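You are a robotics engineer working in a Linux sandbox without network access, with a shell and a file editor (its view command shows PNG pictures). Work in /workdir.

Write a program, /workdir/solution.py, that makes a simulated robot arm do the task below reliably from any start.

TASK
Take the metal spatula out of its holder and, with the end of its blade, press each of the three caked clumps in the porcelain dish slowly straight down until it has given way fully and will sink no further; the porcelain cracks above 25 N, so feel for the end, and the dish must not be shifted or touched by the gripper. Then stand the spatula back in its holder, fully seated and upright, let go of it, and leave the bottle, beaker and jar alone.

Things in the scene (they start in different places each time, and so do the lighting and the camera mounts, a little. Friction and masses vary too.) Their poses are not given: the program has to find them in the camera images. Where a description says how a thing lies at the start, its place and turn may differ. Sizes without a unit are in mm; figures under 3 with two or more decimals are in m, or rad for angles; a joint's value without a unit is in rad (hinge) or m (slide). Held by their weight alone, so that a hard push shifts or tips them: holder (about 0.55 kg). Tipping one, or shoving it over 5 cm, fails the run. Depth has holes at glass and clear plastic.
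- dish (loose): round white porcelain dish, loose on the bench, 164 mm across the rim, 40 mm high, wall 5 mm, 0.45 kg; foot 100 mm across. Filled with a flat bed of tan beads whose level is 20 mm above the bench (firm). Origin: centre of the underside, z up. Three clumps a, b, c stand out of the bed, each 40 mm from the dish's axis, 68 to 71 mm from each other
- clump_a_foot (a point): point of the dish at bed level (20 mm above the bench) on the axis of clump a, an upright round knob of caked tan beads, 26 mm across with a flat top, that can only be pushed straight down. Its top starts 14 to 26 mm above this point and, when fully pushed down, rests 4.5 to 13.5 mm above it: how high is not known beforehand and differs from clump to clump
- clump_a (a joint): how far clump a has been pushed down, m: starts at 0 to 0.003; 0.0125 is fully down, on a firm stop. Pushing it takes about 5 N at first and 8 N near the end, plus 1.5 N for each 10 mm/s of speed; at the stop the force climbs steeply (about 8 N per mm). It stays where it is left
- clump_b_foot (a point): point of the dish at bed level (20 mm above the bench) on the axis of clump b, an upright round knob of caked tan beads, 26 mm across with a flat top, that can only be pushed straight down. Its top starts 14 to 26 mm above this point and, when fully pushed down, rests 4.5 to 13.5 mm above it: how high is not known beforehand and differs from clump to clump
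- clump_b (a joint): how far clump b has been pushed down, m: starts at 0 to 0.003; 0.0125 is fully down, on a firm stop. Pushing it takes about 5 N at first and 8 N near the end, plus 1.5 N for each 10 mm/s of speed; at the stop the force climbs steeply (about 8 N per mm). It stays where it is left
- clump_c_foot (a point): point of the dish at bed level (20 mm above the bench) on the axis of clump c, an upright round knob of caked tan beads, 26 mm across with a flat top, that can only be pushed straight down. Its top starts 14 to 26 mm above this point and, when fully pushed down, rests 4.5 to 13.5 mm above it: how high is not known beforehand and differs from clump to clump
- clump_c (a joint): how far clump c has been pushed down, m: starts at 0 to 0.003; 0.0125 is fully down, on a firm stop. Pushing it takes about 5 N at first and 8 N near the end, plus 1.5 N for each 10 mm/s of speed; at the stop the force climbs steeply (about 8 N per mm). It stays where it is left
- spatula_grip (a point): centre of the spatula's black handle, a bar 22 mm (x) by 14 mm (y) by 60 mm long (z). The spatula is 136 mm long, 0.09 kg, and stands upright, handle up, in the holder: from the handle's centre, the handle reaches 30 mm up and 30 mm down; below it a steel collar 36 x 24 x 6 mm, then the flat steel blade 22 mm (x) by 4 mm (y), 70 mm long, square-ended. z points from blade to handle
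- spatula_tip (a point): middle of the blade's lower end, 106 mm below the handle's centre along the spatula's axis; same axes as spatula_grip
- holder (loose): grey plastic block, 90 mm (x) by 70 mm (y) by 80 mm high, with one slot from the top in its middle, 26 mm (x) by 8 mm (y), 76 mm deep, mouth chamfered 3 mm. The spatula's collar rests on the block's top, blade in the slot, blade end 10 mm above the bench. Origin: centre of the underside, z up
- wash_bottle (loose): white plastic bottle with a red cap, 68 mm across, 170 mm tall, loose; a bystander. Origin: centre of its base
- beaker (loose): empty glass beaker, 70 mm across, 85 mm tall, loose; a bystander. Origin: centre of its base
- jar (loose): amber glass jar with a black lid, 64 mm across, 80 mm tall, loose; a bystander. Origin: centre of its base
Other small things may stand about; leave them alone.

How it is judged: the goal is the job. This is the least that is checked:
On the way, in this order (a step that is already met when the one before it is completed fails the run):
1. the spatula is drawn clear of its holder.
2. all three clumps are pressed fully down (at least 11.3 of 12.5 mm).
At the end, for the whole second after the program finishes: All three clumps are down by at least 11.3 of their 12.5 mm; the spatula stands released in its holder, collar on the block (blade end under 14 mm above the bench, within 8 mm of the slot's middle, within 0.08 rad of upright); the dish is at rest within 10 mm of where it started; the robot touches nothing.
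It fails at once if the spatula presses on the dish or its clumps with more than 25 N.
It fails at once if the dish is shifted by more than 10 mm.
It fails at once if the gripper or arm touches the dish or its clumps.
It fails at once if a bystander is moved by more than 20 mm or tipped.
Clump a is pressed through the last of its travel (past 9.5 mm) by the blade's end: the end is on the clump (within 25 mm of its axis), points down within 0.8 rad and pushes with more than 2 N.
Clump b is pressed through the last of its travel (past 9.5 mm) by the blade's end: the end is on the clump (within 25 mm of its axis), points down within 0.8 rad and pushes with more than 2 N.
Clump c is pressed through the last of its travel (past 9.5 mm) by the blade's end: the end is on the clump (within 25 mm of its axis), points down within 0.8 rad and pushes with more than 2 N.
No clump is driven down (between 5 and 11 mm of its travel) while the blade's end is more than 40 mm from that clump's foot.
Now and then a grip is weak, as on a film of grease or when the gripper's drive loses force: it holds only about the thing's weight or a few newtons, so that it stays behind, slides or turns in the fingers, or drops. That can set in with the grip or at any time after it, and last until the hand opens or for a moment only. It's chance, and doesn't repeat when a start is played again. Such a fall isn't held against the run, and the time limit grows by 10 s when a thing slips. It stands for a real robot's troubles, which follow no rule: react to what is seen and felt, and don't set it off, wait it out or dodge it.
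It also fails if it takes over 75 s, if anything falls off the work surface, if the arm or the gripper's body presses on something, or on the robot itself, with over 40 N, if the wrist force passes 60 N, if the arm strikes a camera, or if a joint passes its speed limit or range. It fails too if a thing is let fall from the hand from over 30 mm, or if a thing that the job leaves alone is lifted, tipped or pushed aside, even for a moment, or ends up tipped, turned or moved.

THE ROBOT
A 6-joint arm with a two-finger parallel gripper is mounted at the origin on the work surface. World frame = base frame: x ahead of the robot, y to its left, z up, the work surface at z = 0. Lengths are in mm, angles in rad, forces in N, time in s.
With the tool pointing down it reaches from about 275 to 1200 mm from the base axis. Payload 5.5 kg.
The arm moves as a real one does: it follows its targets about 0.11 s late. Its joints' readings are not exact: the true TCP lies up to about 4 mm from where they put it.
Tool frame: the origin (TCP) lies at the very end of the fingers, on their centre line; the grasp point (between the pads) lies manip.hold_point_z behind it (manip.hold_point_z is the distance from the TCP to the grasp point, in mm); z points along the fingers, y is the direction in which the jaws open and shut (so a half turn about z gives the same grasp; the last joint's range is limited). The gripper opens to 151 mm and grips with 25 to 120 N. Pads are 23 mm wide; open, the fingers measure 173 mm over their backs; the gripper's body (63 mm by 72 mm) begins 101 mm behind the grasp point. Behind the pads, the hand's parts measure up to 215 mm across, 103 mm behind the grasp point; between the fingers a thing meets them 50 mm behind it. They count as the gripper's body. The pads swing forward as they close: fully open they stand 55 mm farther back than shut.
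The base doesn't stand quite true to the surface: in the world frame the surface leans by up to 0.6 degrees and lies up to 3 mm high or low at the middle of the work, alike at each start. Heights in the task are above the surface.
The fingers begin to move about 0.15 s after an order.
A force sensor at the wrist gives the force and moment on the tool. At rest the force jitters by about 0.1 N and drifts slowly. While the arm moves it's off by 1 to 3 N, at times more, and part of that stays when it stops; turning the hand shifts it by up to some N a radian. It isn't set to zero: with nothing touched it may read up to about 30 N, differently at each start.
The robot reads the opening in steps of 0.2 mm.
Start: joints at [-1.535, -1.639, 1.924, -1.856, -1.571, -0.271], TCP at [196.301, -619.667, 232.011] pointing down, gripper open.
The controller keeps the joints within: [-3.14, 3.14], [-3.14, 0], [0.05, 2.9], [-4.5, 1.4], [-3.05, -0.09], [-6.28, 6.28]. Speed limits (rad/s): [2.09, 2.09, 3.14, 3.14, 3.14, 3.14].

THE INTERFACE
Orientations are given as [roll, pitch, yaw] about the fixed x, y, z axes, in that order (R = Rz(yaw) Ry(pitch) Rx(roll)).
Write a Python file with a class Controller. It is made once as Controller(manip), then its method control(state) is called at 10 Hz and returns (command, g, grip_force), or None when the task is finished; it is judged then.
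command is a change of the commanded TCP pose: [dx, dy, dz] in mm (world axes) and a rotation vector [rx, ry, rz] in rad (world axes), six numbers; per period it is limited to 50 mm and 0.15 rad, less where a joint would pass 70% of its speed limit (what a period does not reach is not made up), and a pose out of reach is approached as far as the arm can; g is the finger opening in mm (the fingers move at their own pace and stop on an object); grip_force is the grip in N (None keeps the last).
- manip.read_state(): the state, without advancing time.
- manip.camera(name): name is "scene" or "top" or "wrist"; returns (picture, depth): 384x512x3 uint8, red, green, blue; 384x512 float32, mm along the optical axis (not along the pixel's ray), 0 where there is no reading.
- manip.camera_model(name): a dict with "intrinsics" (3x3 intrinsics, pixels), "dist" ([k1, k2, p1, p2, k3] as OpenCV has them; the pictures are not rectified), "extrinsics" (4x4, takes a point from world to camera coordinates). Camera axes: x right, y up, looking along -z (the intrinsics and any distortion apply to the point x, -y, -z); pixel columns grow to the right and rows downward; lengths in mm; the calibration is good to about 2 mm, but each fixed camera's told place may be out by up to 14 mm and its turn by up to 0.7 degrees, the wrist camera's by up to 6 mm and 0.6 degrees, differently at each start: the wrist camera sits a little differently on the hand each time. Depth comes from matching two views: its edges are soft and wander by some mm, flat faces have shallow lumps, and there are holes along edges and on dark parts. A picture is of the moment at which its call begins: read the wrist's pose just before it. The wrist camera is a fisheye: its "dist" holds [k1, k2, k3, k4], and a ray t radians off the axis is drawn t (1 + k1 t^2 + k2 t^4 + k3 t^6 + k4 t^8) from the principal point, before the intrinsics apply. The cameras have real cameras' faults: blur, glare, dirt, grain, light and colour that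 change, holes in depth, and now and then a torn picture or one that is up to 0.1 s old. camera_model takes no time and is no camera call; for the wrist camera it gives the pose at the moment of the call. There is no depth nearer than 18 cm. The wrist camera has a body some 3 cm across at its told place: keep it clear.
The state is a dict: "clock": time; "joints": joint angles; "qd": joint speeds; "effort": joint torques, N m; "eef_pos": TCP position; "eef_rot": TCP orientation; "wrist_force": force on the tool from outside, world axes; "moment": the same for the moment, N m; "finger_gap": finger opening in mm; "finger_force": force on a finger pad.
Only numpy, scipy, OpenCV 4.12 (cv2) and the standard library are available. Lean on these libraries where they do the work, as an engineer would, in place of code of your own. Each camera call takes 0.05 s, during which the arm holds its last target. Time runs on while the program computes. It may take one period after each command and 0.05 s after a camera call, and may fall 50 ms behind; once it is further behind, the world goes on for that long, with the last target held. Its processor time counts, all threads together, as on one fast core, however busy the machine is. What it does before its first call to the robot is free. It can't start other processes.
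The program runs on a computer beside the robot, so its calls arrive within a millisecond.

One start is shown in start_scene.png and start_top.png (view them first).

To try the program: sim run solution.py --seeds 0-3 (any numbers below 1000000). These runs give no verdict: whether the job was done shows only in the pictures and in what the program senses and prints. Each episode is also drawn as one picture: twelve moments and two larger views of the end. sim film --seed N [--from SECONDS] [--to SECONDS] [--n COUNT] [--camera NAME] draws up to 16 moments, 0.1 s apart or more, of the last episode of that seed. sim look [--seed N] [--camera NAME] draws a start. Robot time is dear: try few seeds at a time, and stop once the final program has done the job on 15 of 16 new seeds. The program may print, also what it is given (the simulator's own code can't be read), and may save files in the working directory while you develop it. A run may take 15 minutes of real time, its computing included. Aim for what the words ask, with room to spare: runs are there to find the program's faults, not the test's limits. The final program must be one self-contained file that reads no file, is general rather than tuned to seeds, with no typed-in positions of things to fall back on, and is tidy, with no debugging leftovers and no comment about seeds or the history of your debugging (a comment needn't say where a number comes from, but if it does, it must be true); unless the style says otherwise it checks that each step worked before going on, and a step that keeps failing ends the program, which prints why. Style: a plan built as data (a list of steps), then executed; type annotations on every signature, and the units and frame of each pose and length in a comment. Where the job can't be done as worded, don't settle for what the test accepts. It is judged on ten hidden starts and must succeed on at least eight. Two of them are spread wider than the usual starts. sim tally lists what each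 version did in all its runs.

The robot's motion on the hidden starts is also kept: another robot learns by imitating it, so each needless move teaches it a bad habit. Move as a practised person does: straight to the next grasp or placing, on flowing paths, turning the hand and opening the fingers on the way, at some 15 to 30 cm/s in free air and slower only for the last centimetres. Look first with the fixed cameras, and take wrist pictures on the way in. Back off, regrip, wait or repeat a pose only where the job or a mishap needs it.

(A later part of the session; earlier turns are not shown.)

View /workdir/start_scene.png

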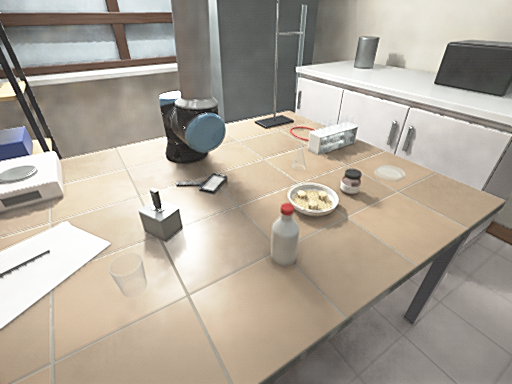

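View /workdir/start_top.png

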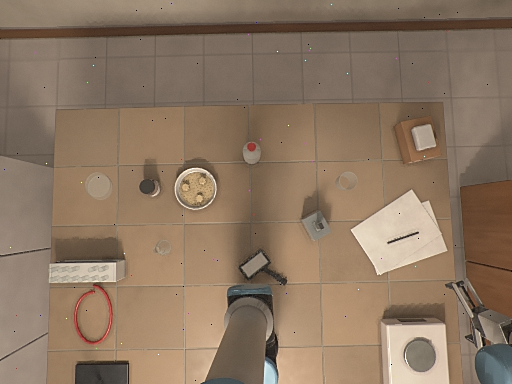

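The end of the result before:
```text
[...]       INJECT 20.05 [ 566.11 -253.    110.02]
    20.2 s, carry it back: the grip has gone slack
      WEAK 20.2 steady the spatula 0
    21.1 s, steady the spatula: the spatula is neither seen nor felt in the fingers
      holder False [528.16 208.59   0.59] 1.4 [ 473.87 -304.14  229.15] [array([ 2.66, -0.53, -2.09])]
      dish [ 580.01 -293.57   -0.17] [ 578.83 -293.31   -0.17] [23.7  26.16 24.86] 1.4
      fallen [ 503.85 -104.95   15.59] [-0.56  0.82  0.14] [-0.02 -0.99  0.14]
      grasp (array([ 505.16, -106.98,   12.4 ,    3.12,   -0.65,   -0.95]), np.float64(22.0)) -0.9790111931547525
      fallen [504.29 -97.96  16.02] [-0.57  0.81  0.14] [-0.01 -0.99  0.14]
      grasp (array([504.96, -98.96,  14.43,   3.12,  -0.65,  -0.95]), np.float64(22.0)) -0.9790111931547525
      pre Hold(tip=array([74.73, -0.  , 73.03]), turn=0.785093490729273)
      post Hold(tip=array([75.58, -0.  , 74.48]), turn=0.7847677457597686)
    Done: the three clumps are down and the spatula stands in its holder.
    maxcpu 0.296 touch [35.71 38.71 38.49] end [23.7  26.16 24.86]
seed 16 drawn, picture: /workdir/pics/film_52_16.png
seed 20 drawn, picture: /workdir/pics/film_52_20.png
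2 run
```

```bash
cd /workdir; sim run solution.py --seeds 1000-1007 | grep -v printed: | sed 's/(forces smoothed.*limit)//'
```

```bash
cd /workdir; sim run solution.py --seeds 1008-1015 | grep -v printed: | sed 's/(forces smoothed.*limit)//'; sim tally | tail -4
```

```text
seed 1000: ran (24.46 s, 0.06 s of it while the program computed)
  peaks : {'wrist_N': 15.73, 'joint_speed': 0.35}
    Clump 3 is on its stop: 12.3 mm after first touch, at 14.8 N.
    Clump 1 is on its stop: 13.4 mm after first touch, at 13.2 N.
    Clump 2 is on its stop: 11.7 mm after first touch, at 14.5 N.
    Done: the three clumps are down and the spatula stands in its holder.
seed 1001: ran (24.25 s, 0.05 s of it while the program computed)
  peaks : {'wrist_N': 15.07, 'joint_speed': 0.31}
    Clump 2 is on its stop: 13.3 mm after first touch, at 13.7 N.
    Clump 1 is on its stop: 11.3 mm after first touch, at 14.9 N.
    Clump 3 is on its stop: 11.2 mm after first touch, at 13.7 N.
    Done: the three clumps are down and the spatula stands in its holder.
seed 1002: ran (25.2 s)
  peaks : {'wrist_N': 15.42, 'joint_speed': 0.34}
    Clump 3 is on its stop: 13.4 mm after first touch, at 14.1 N.
    Clump 1 is on its stop: 12.8 mm after first touch, at 13.4 N.
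    Clump 2 is on its stop: 13.8 mm after first touch, at 15.1 N.
    Done: the three clumps are down and the spatula stands in its holder.
seed 1003: ran (23.3 s)
  peaks : {'wrist_N': 14.24, 'joint_speed': 0.26}
    Clump 3 is on its stop: 12.3 mm after first touch, at 13.8 N.
    Clump 2 is on its stop: 10.9 mm after first touch, at 14.0 N.
    Clump 1 is on its stop: 13.7 mm after first touch, at 13.0 N.
    Done: the three clumps are down and the spatula stands in its holder.
seed 1004: ran (28.65 s)
  peaks : {'wrist_N': 14.64, 'joint_speed': 0.24}
    Clump 3 is on its stop: 13.8 mm after first touch, at 13.3 N.
    12.4 s, press clump 2: the grip has gone slack
    Clump 2 is on its stop: 14.1 mm after first touch, at 14.1 N.
    Clump 1 is on its stop: 12.4 mm after first touch, at 13.6 N.
    Done: the three clumps are down and the spatula stands in its holder.
seed 1005: ran (25.1 s)
  peaks : {'wrist_N': 15.24, 'joint_speed': 0.25}
    Clump 2 is on its stop: 13.4 mm after first touch, at 14.6 N.
    Clump 1 is on its stop: 11.3 mm after first touch, at 14.9 N.
    Clump 3 is on its stop: 11.2 mm after first touch, at 14.7 N.
    Done: the three clumps are down and the spatula stands in its holder.
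seed 1006: ran (24.85 s, 0.05 s of it while the program computed)
  peaks : {'wrist_N': 14.98, 'joint_speed': 0.32}
    Clump 2 is on its stop: 11.2 mm after first touch, at 13.5 N.
    Clump 3 is on its stop: 12.3 mm after first touch, at 14.3 N.
    Clump 1 is on its stop: 12.3 mm after first touch, at 14.9 N.
    Done: the three clumps are down and the spatula stands in its holder.
seed 1007: ran (25.1 s)
  peaks : {'wrist_N': 15.41, 'joint_speed': 0.32}
    Clump 2 is on its stop: 12.7 mm after first touch, at 14.7 N.
    Clump 3 is on its stop: 11.4 mm after first touch, at 13.1 N.
    Clump 1 is on its stop: 11.4 mm after first touch, at 14.1 N.
    Done: the three clumps are down and the spatula stands in its holder.
seed 1000 drawn, picture: /workdir/pics/film_60_1000.png
seed 1001 drawn, picture: /workdir/pics/film_60_1001.png
seed 1002 drawn, picture: /workdir/pics/film_60_1002.png
seed 1003 drawn, picture: /workdir/pics/film_60_1003.png
seed 1004 drawn, picture: /workdir/pics/film_60_1004.png
seed 1005 drawn, picture: /workdir/pics/film_60_1005.png
seed 1006 drawn, picture: /workdir/pics/film_60_1006.png
seed 1007 drawn, picture: /workdir/pics/film_60_1007.png
8 run
```

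```text
seed 1008: ran (26.0 s)
  peaks : {'wrist_N': 15.34, 'joint_speed': 0.3}
    Clump 2 is on its stop: 12.4 mm after first touch, at 14.3 N.
    Clump 3 is on its stop: 13.2 mm after first touch, at 15.1 N.
    Clump 1 is on its stop: 12.8 mm after first touch, at 15.0 N.
    Done: the three clumps are down and the spatula stands in its holder.
seed 1009: ran (23.8 s)
  peaks : {'wrist_N': 15.18, 'joint_speed': 0.27}
    Clump 3 is on its stop: 12.7 mm after first touch, at 14.5 N.
    Clump 2 is on its stop: 11.1 mm after first touch, at 15.0 N.
    Clump 1 is on its stop: 11.4 mm after first touch, at 14.8 N.
    Done: the three clumps are down and the spatula stands in its holder.
seed 1010: ran (25.9 s)
  peaks : {'wrist_N': 14.57, 'joint_speed': 0.38}
    Clump 3 is on its stop: 13.1 mm after first touch, at 14.0 N.
    Clump 1 is on its stop: 13.6 mm after first touch, at 13.8 N.
    Clump 2 is on its stop: 13.8 mm after first touch, at 13.4 N.
    Done: the three clumps are down and the spatula stands in its holder.
seed 1011: ran (24.9 s)
  peaks : {'wrist_N': 15.21, 'joint_speed': 0.37}
    Clump 3 is on its stop: 13.6 mm after first touch, at 14.4 N.
    Clump 1 is on its stop: 12.1 mm after first touch, at 14.7 N.
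    Clump 2 is on its stop: 12.7 mm after first touch, at 13.2 N.
    Done: the three clumps are down and the spatula stands in its holder.
seed 1012: ran (23.55 s, 0.05 s of it while the program computed)
  peaks : {'wrist_N': 14.62, 'joint_speed': 0.26}
    Clump 3 is on its stop: 11.9 mm after first touch, at 13.6 N.
    Clump 2 is on its stop: 11.2 mm after first touch, at 13.9 N.
    Clump 1 is on its stop: 13.2 mm after first touch, at 14.5 N.
    Done: the three clumps are down and the spatula stands in its holder.
seed 1013: ran (25.37 s, 0.07 s of it while the program computed)
  peaks : {'wrist_N': 15.16, 'joint_speed': 0.24}
    4.1 s, lift the spatula: the grip has gone slack
    Clump 3 is on its stop: 13.3 mm after first touch, at 14.4 N.
    Clump 2 is on its stop: 12.2 mm after first touch, at 14.1 N.
    Clump 1 is on its stop: 11.7 mm after first touch, at 14.6 N.
    Done: the three clumps are down and the spatula stands in its holder.
seed 1014: ran (24.3 s)
  peaks : {'wrist_N': 15.21, 'joint_speed': 0.3}
    Clump 3 is on its stop: 11.4 mm after first touch, at 13.5 N.
    Clump 1 is on its stop: 12.8 mm after first touch, at 13.2 N.
    Clump 2 is on its stop: 11.1 mm after first touch, at 14.6 N.
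    Done: the three clumps are down and the spatula stands in its holder.
seed 1015: ran (23.99 s, 0.09 s of it while the program computed)
  peaks : {'wrist_N': 15.08, 'joint_speed': 0.36}
    Clump 3 is on its stop: 10.9 mm after first touch, at 14.0 N.
    Clump 1 is on its stop: 11.8 mm after first touch, at 13.4 N.
    Clump 2 is on its stop: 10.9 mm after first touch, at 13.3 N.
    Done: the three clumps are down and the spatula stands in its holder.
seed 1008 drawn, picture: /workdir/pics/film_68_1008.png
seed 1009 drawn, picture: /workdir/pics/film_68_1009.png
seed 1010 drawn, picture: /workdir/pics/film_68_1010.png
seed 1011 drawn, picture: /workdir/pics/film_68_1011.png
seed 1012 drawn, picture: /workdir/pics/film_68_1012.png
seed 1013 drawn, picture: /workdir/pics/film_68_1013.png
seed 1014 drawn, picture: /workdir/pics/film_68_1014.png
seed 1015 drawn, picture: /workdir/pics/film_68_1015.png
8 run
version 13, d4.py: 1 runs, on seeds 14; peak wrist force 16 N, highest fall 31 mm, largest shift of a thing to be left alone 0 mm
version 14, d1.py: 1 runs, on seeds 15; peak wrist force 15 N, highest fall 0 mm, largest shift of a thing to be left alone 0 mm
version 15, d3.py: 2 runs, on seeds 16,20; peak wrist force 22 N, highest fall 80 mm, largest shift of a thing to be left alone 0 mm
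version 16, solution.py as it stands: 16 runs, on seeds 1000-1015; peak wrist force 16 N, highest fall 0 mm, largest shift of a thing to be left alone 0 mm
```

```bash
cd /workdir; python3 - <<'E'
import cv2,glob,numpy as np,ast
t=[]
for s in range(1000,1016):
    im=cv2.imread(glob.glob(f'pics/film_*_{s}.png')[0]);a=cv2.resize(im[790:990,60:540].copy(),None,fx=1.0,fy=1.0);cv2.putText(a,str(s),(4,16),0,.6,(0,0,255),2);t.append(a)
cv2.imwrite('pics/ends.png',np.vstack([np.hstack(t[i:i+4]) for i in range(0,16,4)]))
T=ast.parse(open('solution.py').read())
print('unannotated:',[f.name for f in ast.walk(T) if isinstance(f,ast.FunctionDef) and (f.returns is None or any(a.annotation is None and a.arg!='self' for a in f.args.args))])
E
grep -n -i -E 'seed|open\(|pickle|debug' solution.py; wc -l solution.py; sim tally
```

View /workdir/pics/ends.png

View /workdir/pics/film_60_1004.png

```text
unannotated: []
1134 solution.py
versions 1-4: 23 runs
version 5, dev.py: 6 runs, on seeds 4-9; peak wrist force 16 N, highest fall 0 mm, largest shift of a thing to be left alone 0 mm
version 6, drop.py: 1 runs, on seeds 3; peak wrist force 10 N, highest fall 68 mm, largest shift of a thing to be left alone 0 mm
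version 7, drop.py: 1 runs, on seeds 3; peak wrist force 26 N, highest fall 59 mm, largest shift of a thing to be left alone 1 mm
version 8, drop.py: 2 runs, on seeds 8-9; peak wrist force 17 N, highest fall 88 mm, largest shift of a thing to be left alone 0 mm
version 9, dev.py: 12 runs, on seeds 10-21; peak wrist force 20 N, highest fall 0 mm, largest shift of a thing to be left alone 0 mm
version 10, d1.py: 1 runs, on seeds 10; peak wrist force 27 N, highest fall 5 mm, largest shift of a thing to be left alone 0 mm
version 11, d2.py: 1 runs, on seeds 11; peak wrist force 16 N, highest fall 6 mm, largest shift of a thing to be left alone 0 mm
version 12, d3.py: 1 runs, on seeds 12; peak wrist force 16 N, highest fall 80 mm, largest shift of a thing to be left alone 0 mm
version 13, d4.py: 1 runs, on seeds 14; peak wrist force 16 N, highest fall 31 mm, largest shift of a thing to be left alone 0 mm
version 14, d1.py: 1 runs, on seeds 15; peak wrist force 15 N, highest fall 0 mm, largest shift of a thing to be left alone 0 mm
version 15, d3.py: 2 runs, on seeds 16,20; peak wrist force 22 N, highest fall 80 mm, largest shift of a thing to be left alone 0 mm
version 16, solution.py as it stands: 16 runs, on seeds 1000-1015; peak wrist force 16 N, highest fall 0 mm, largest shift of a thing to be left alone 0 mm
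```

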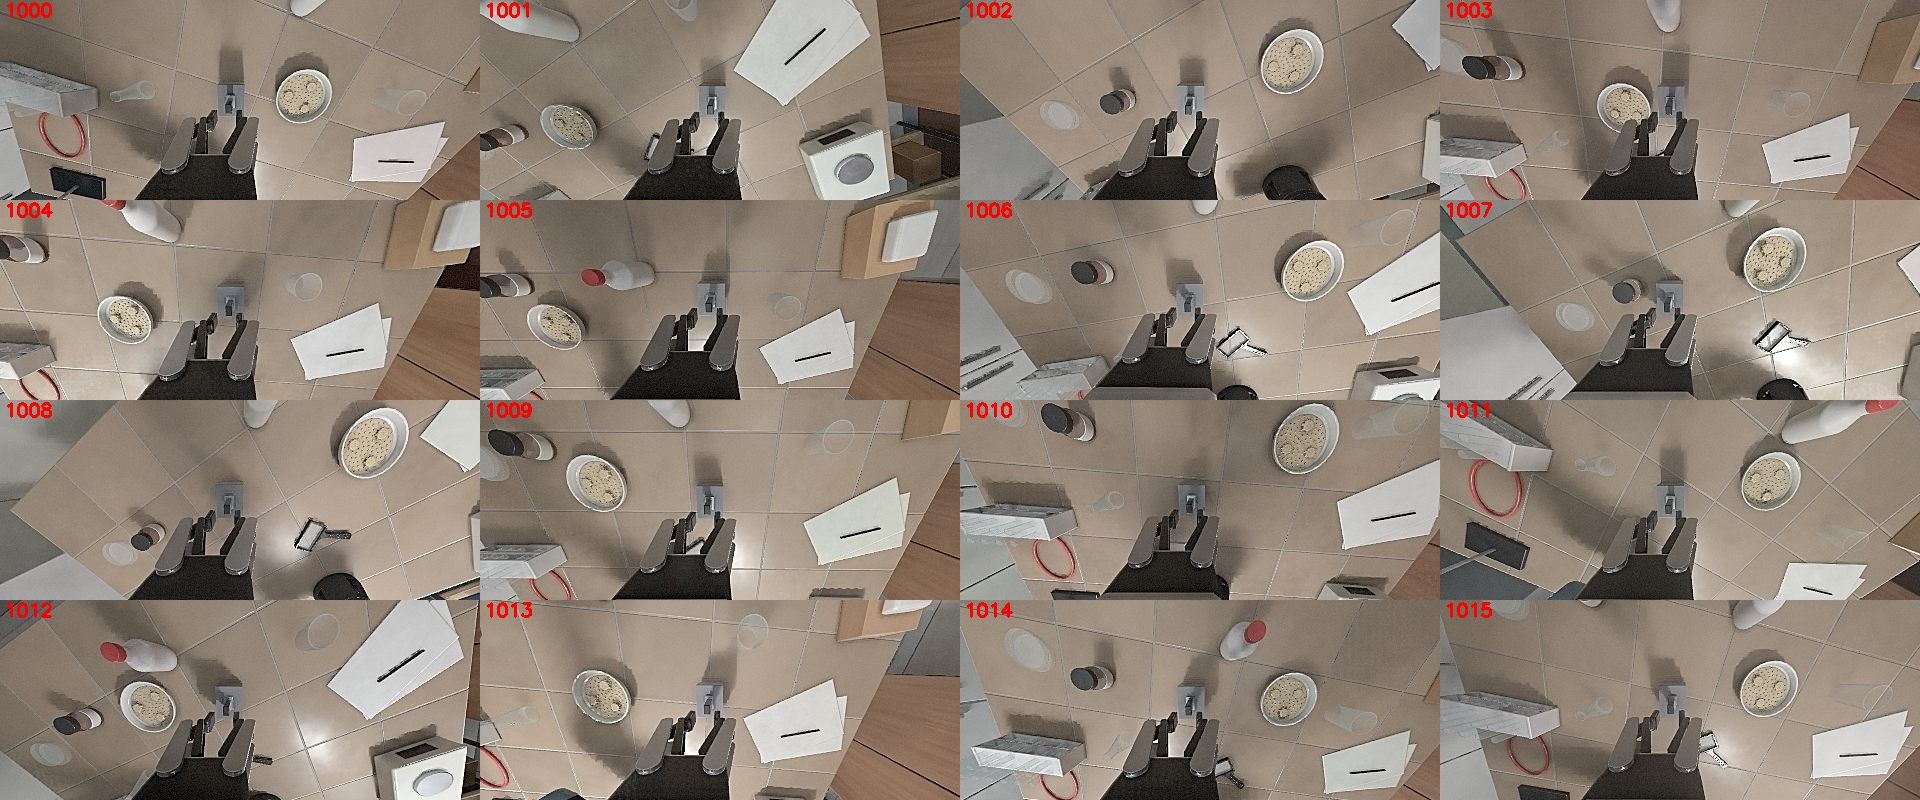

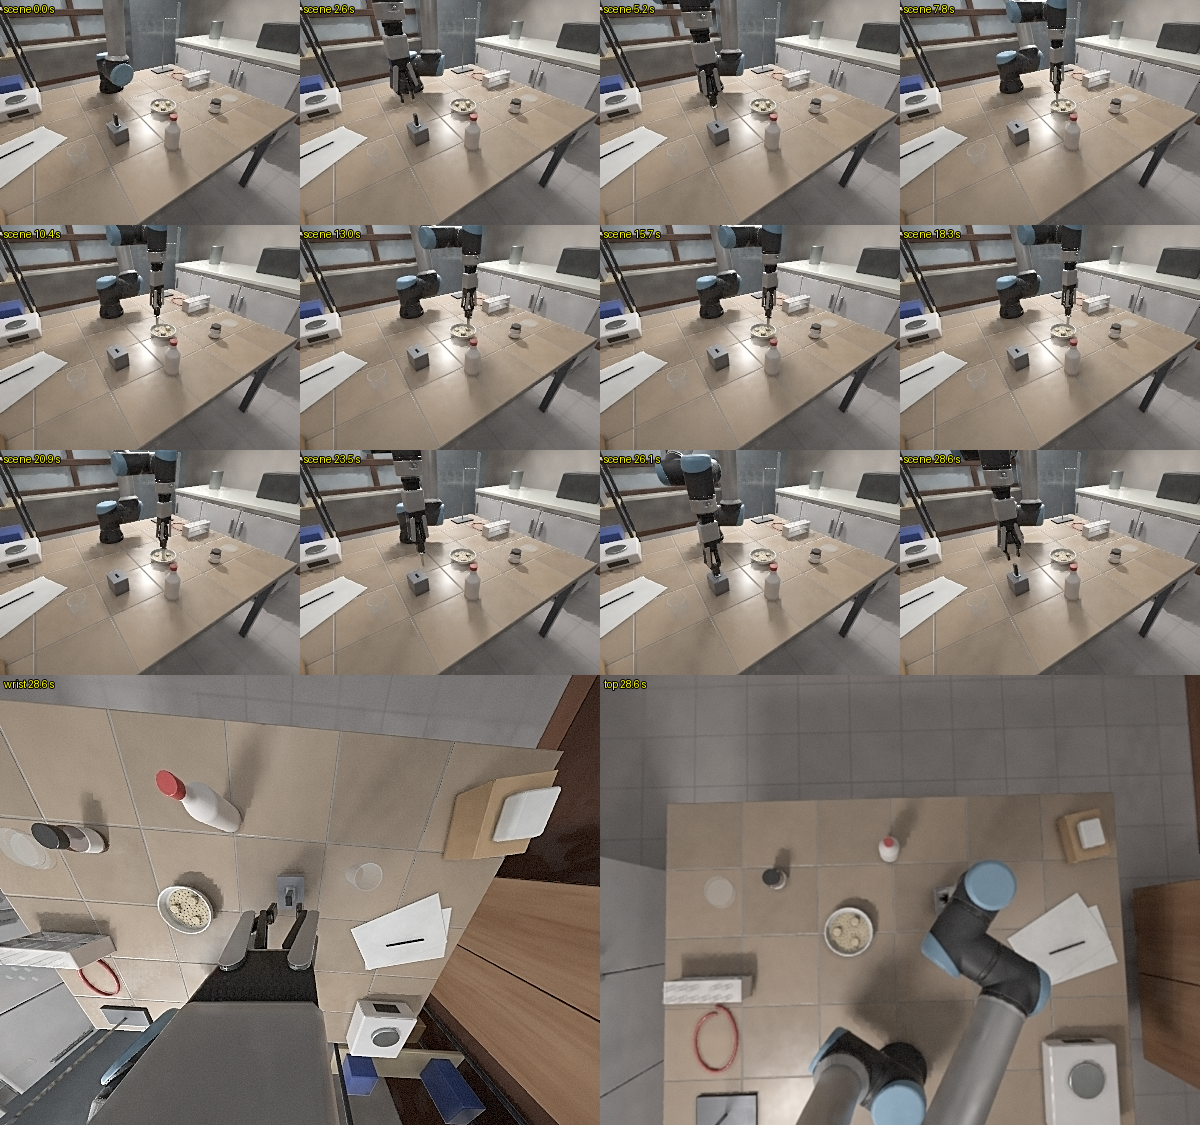

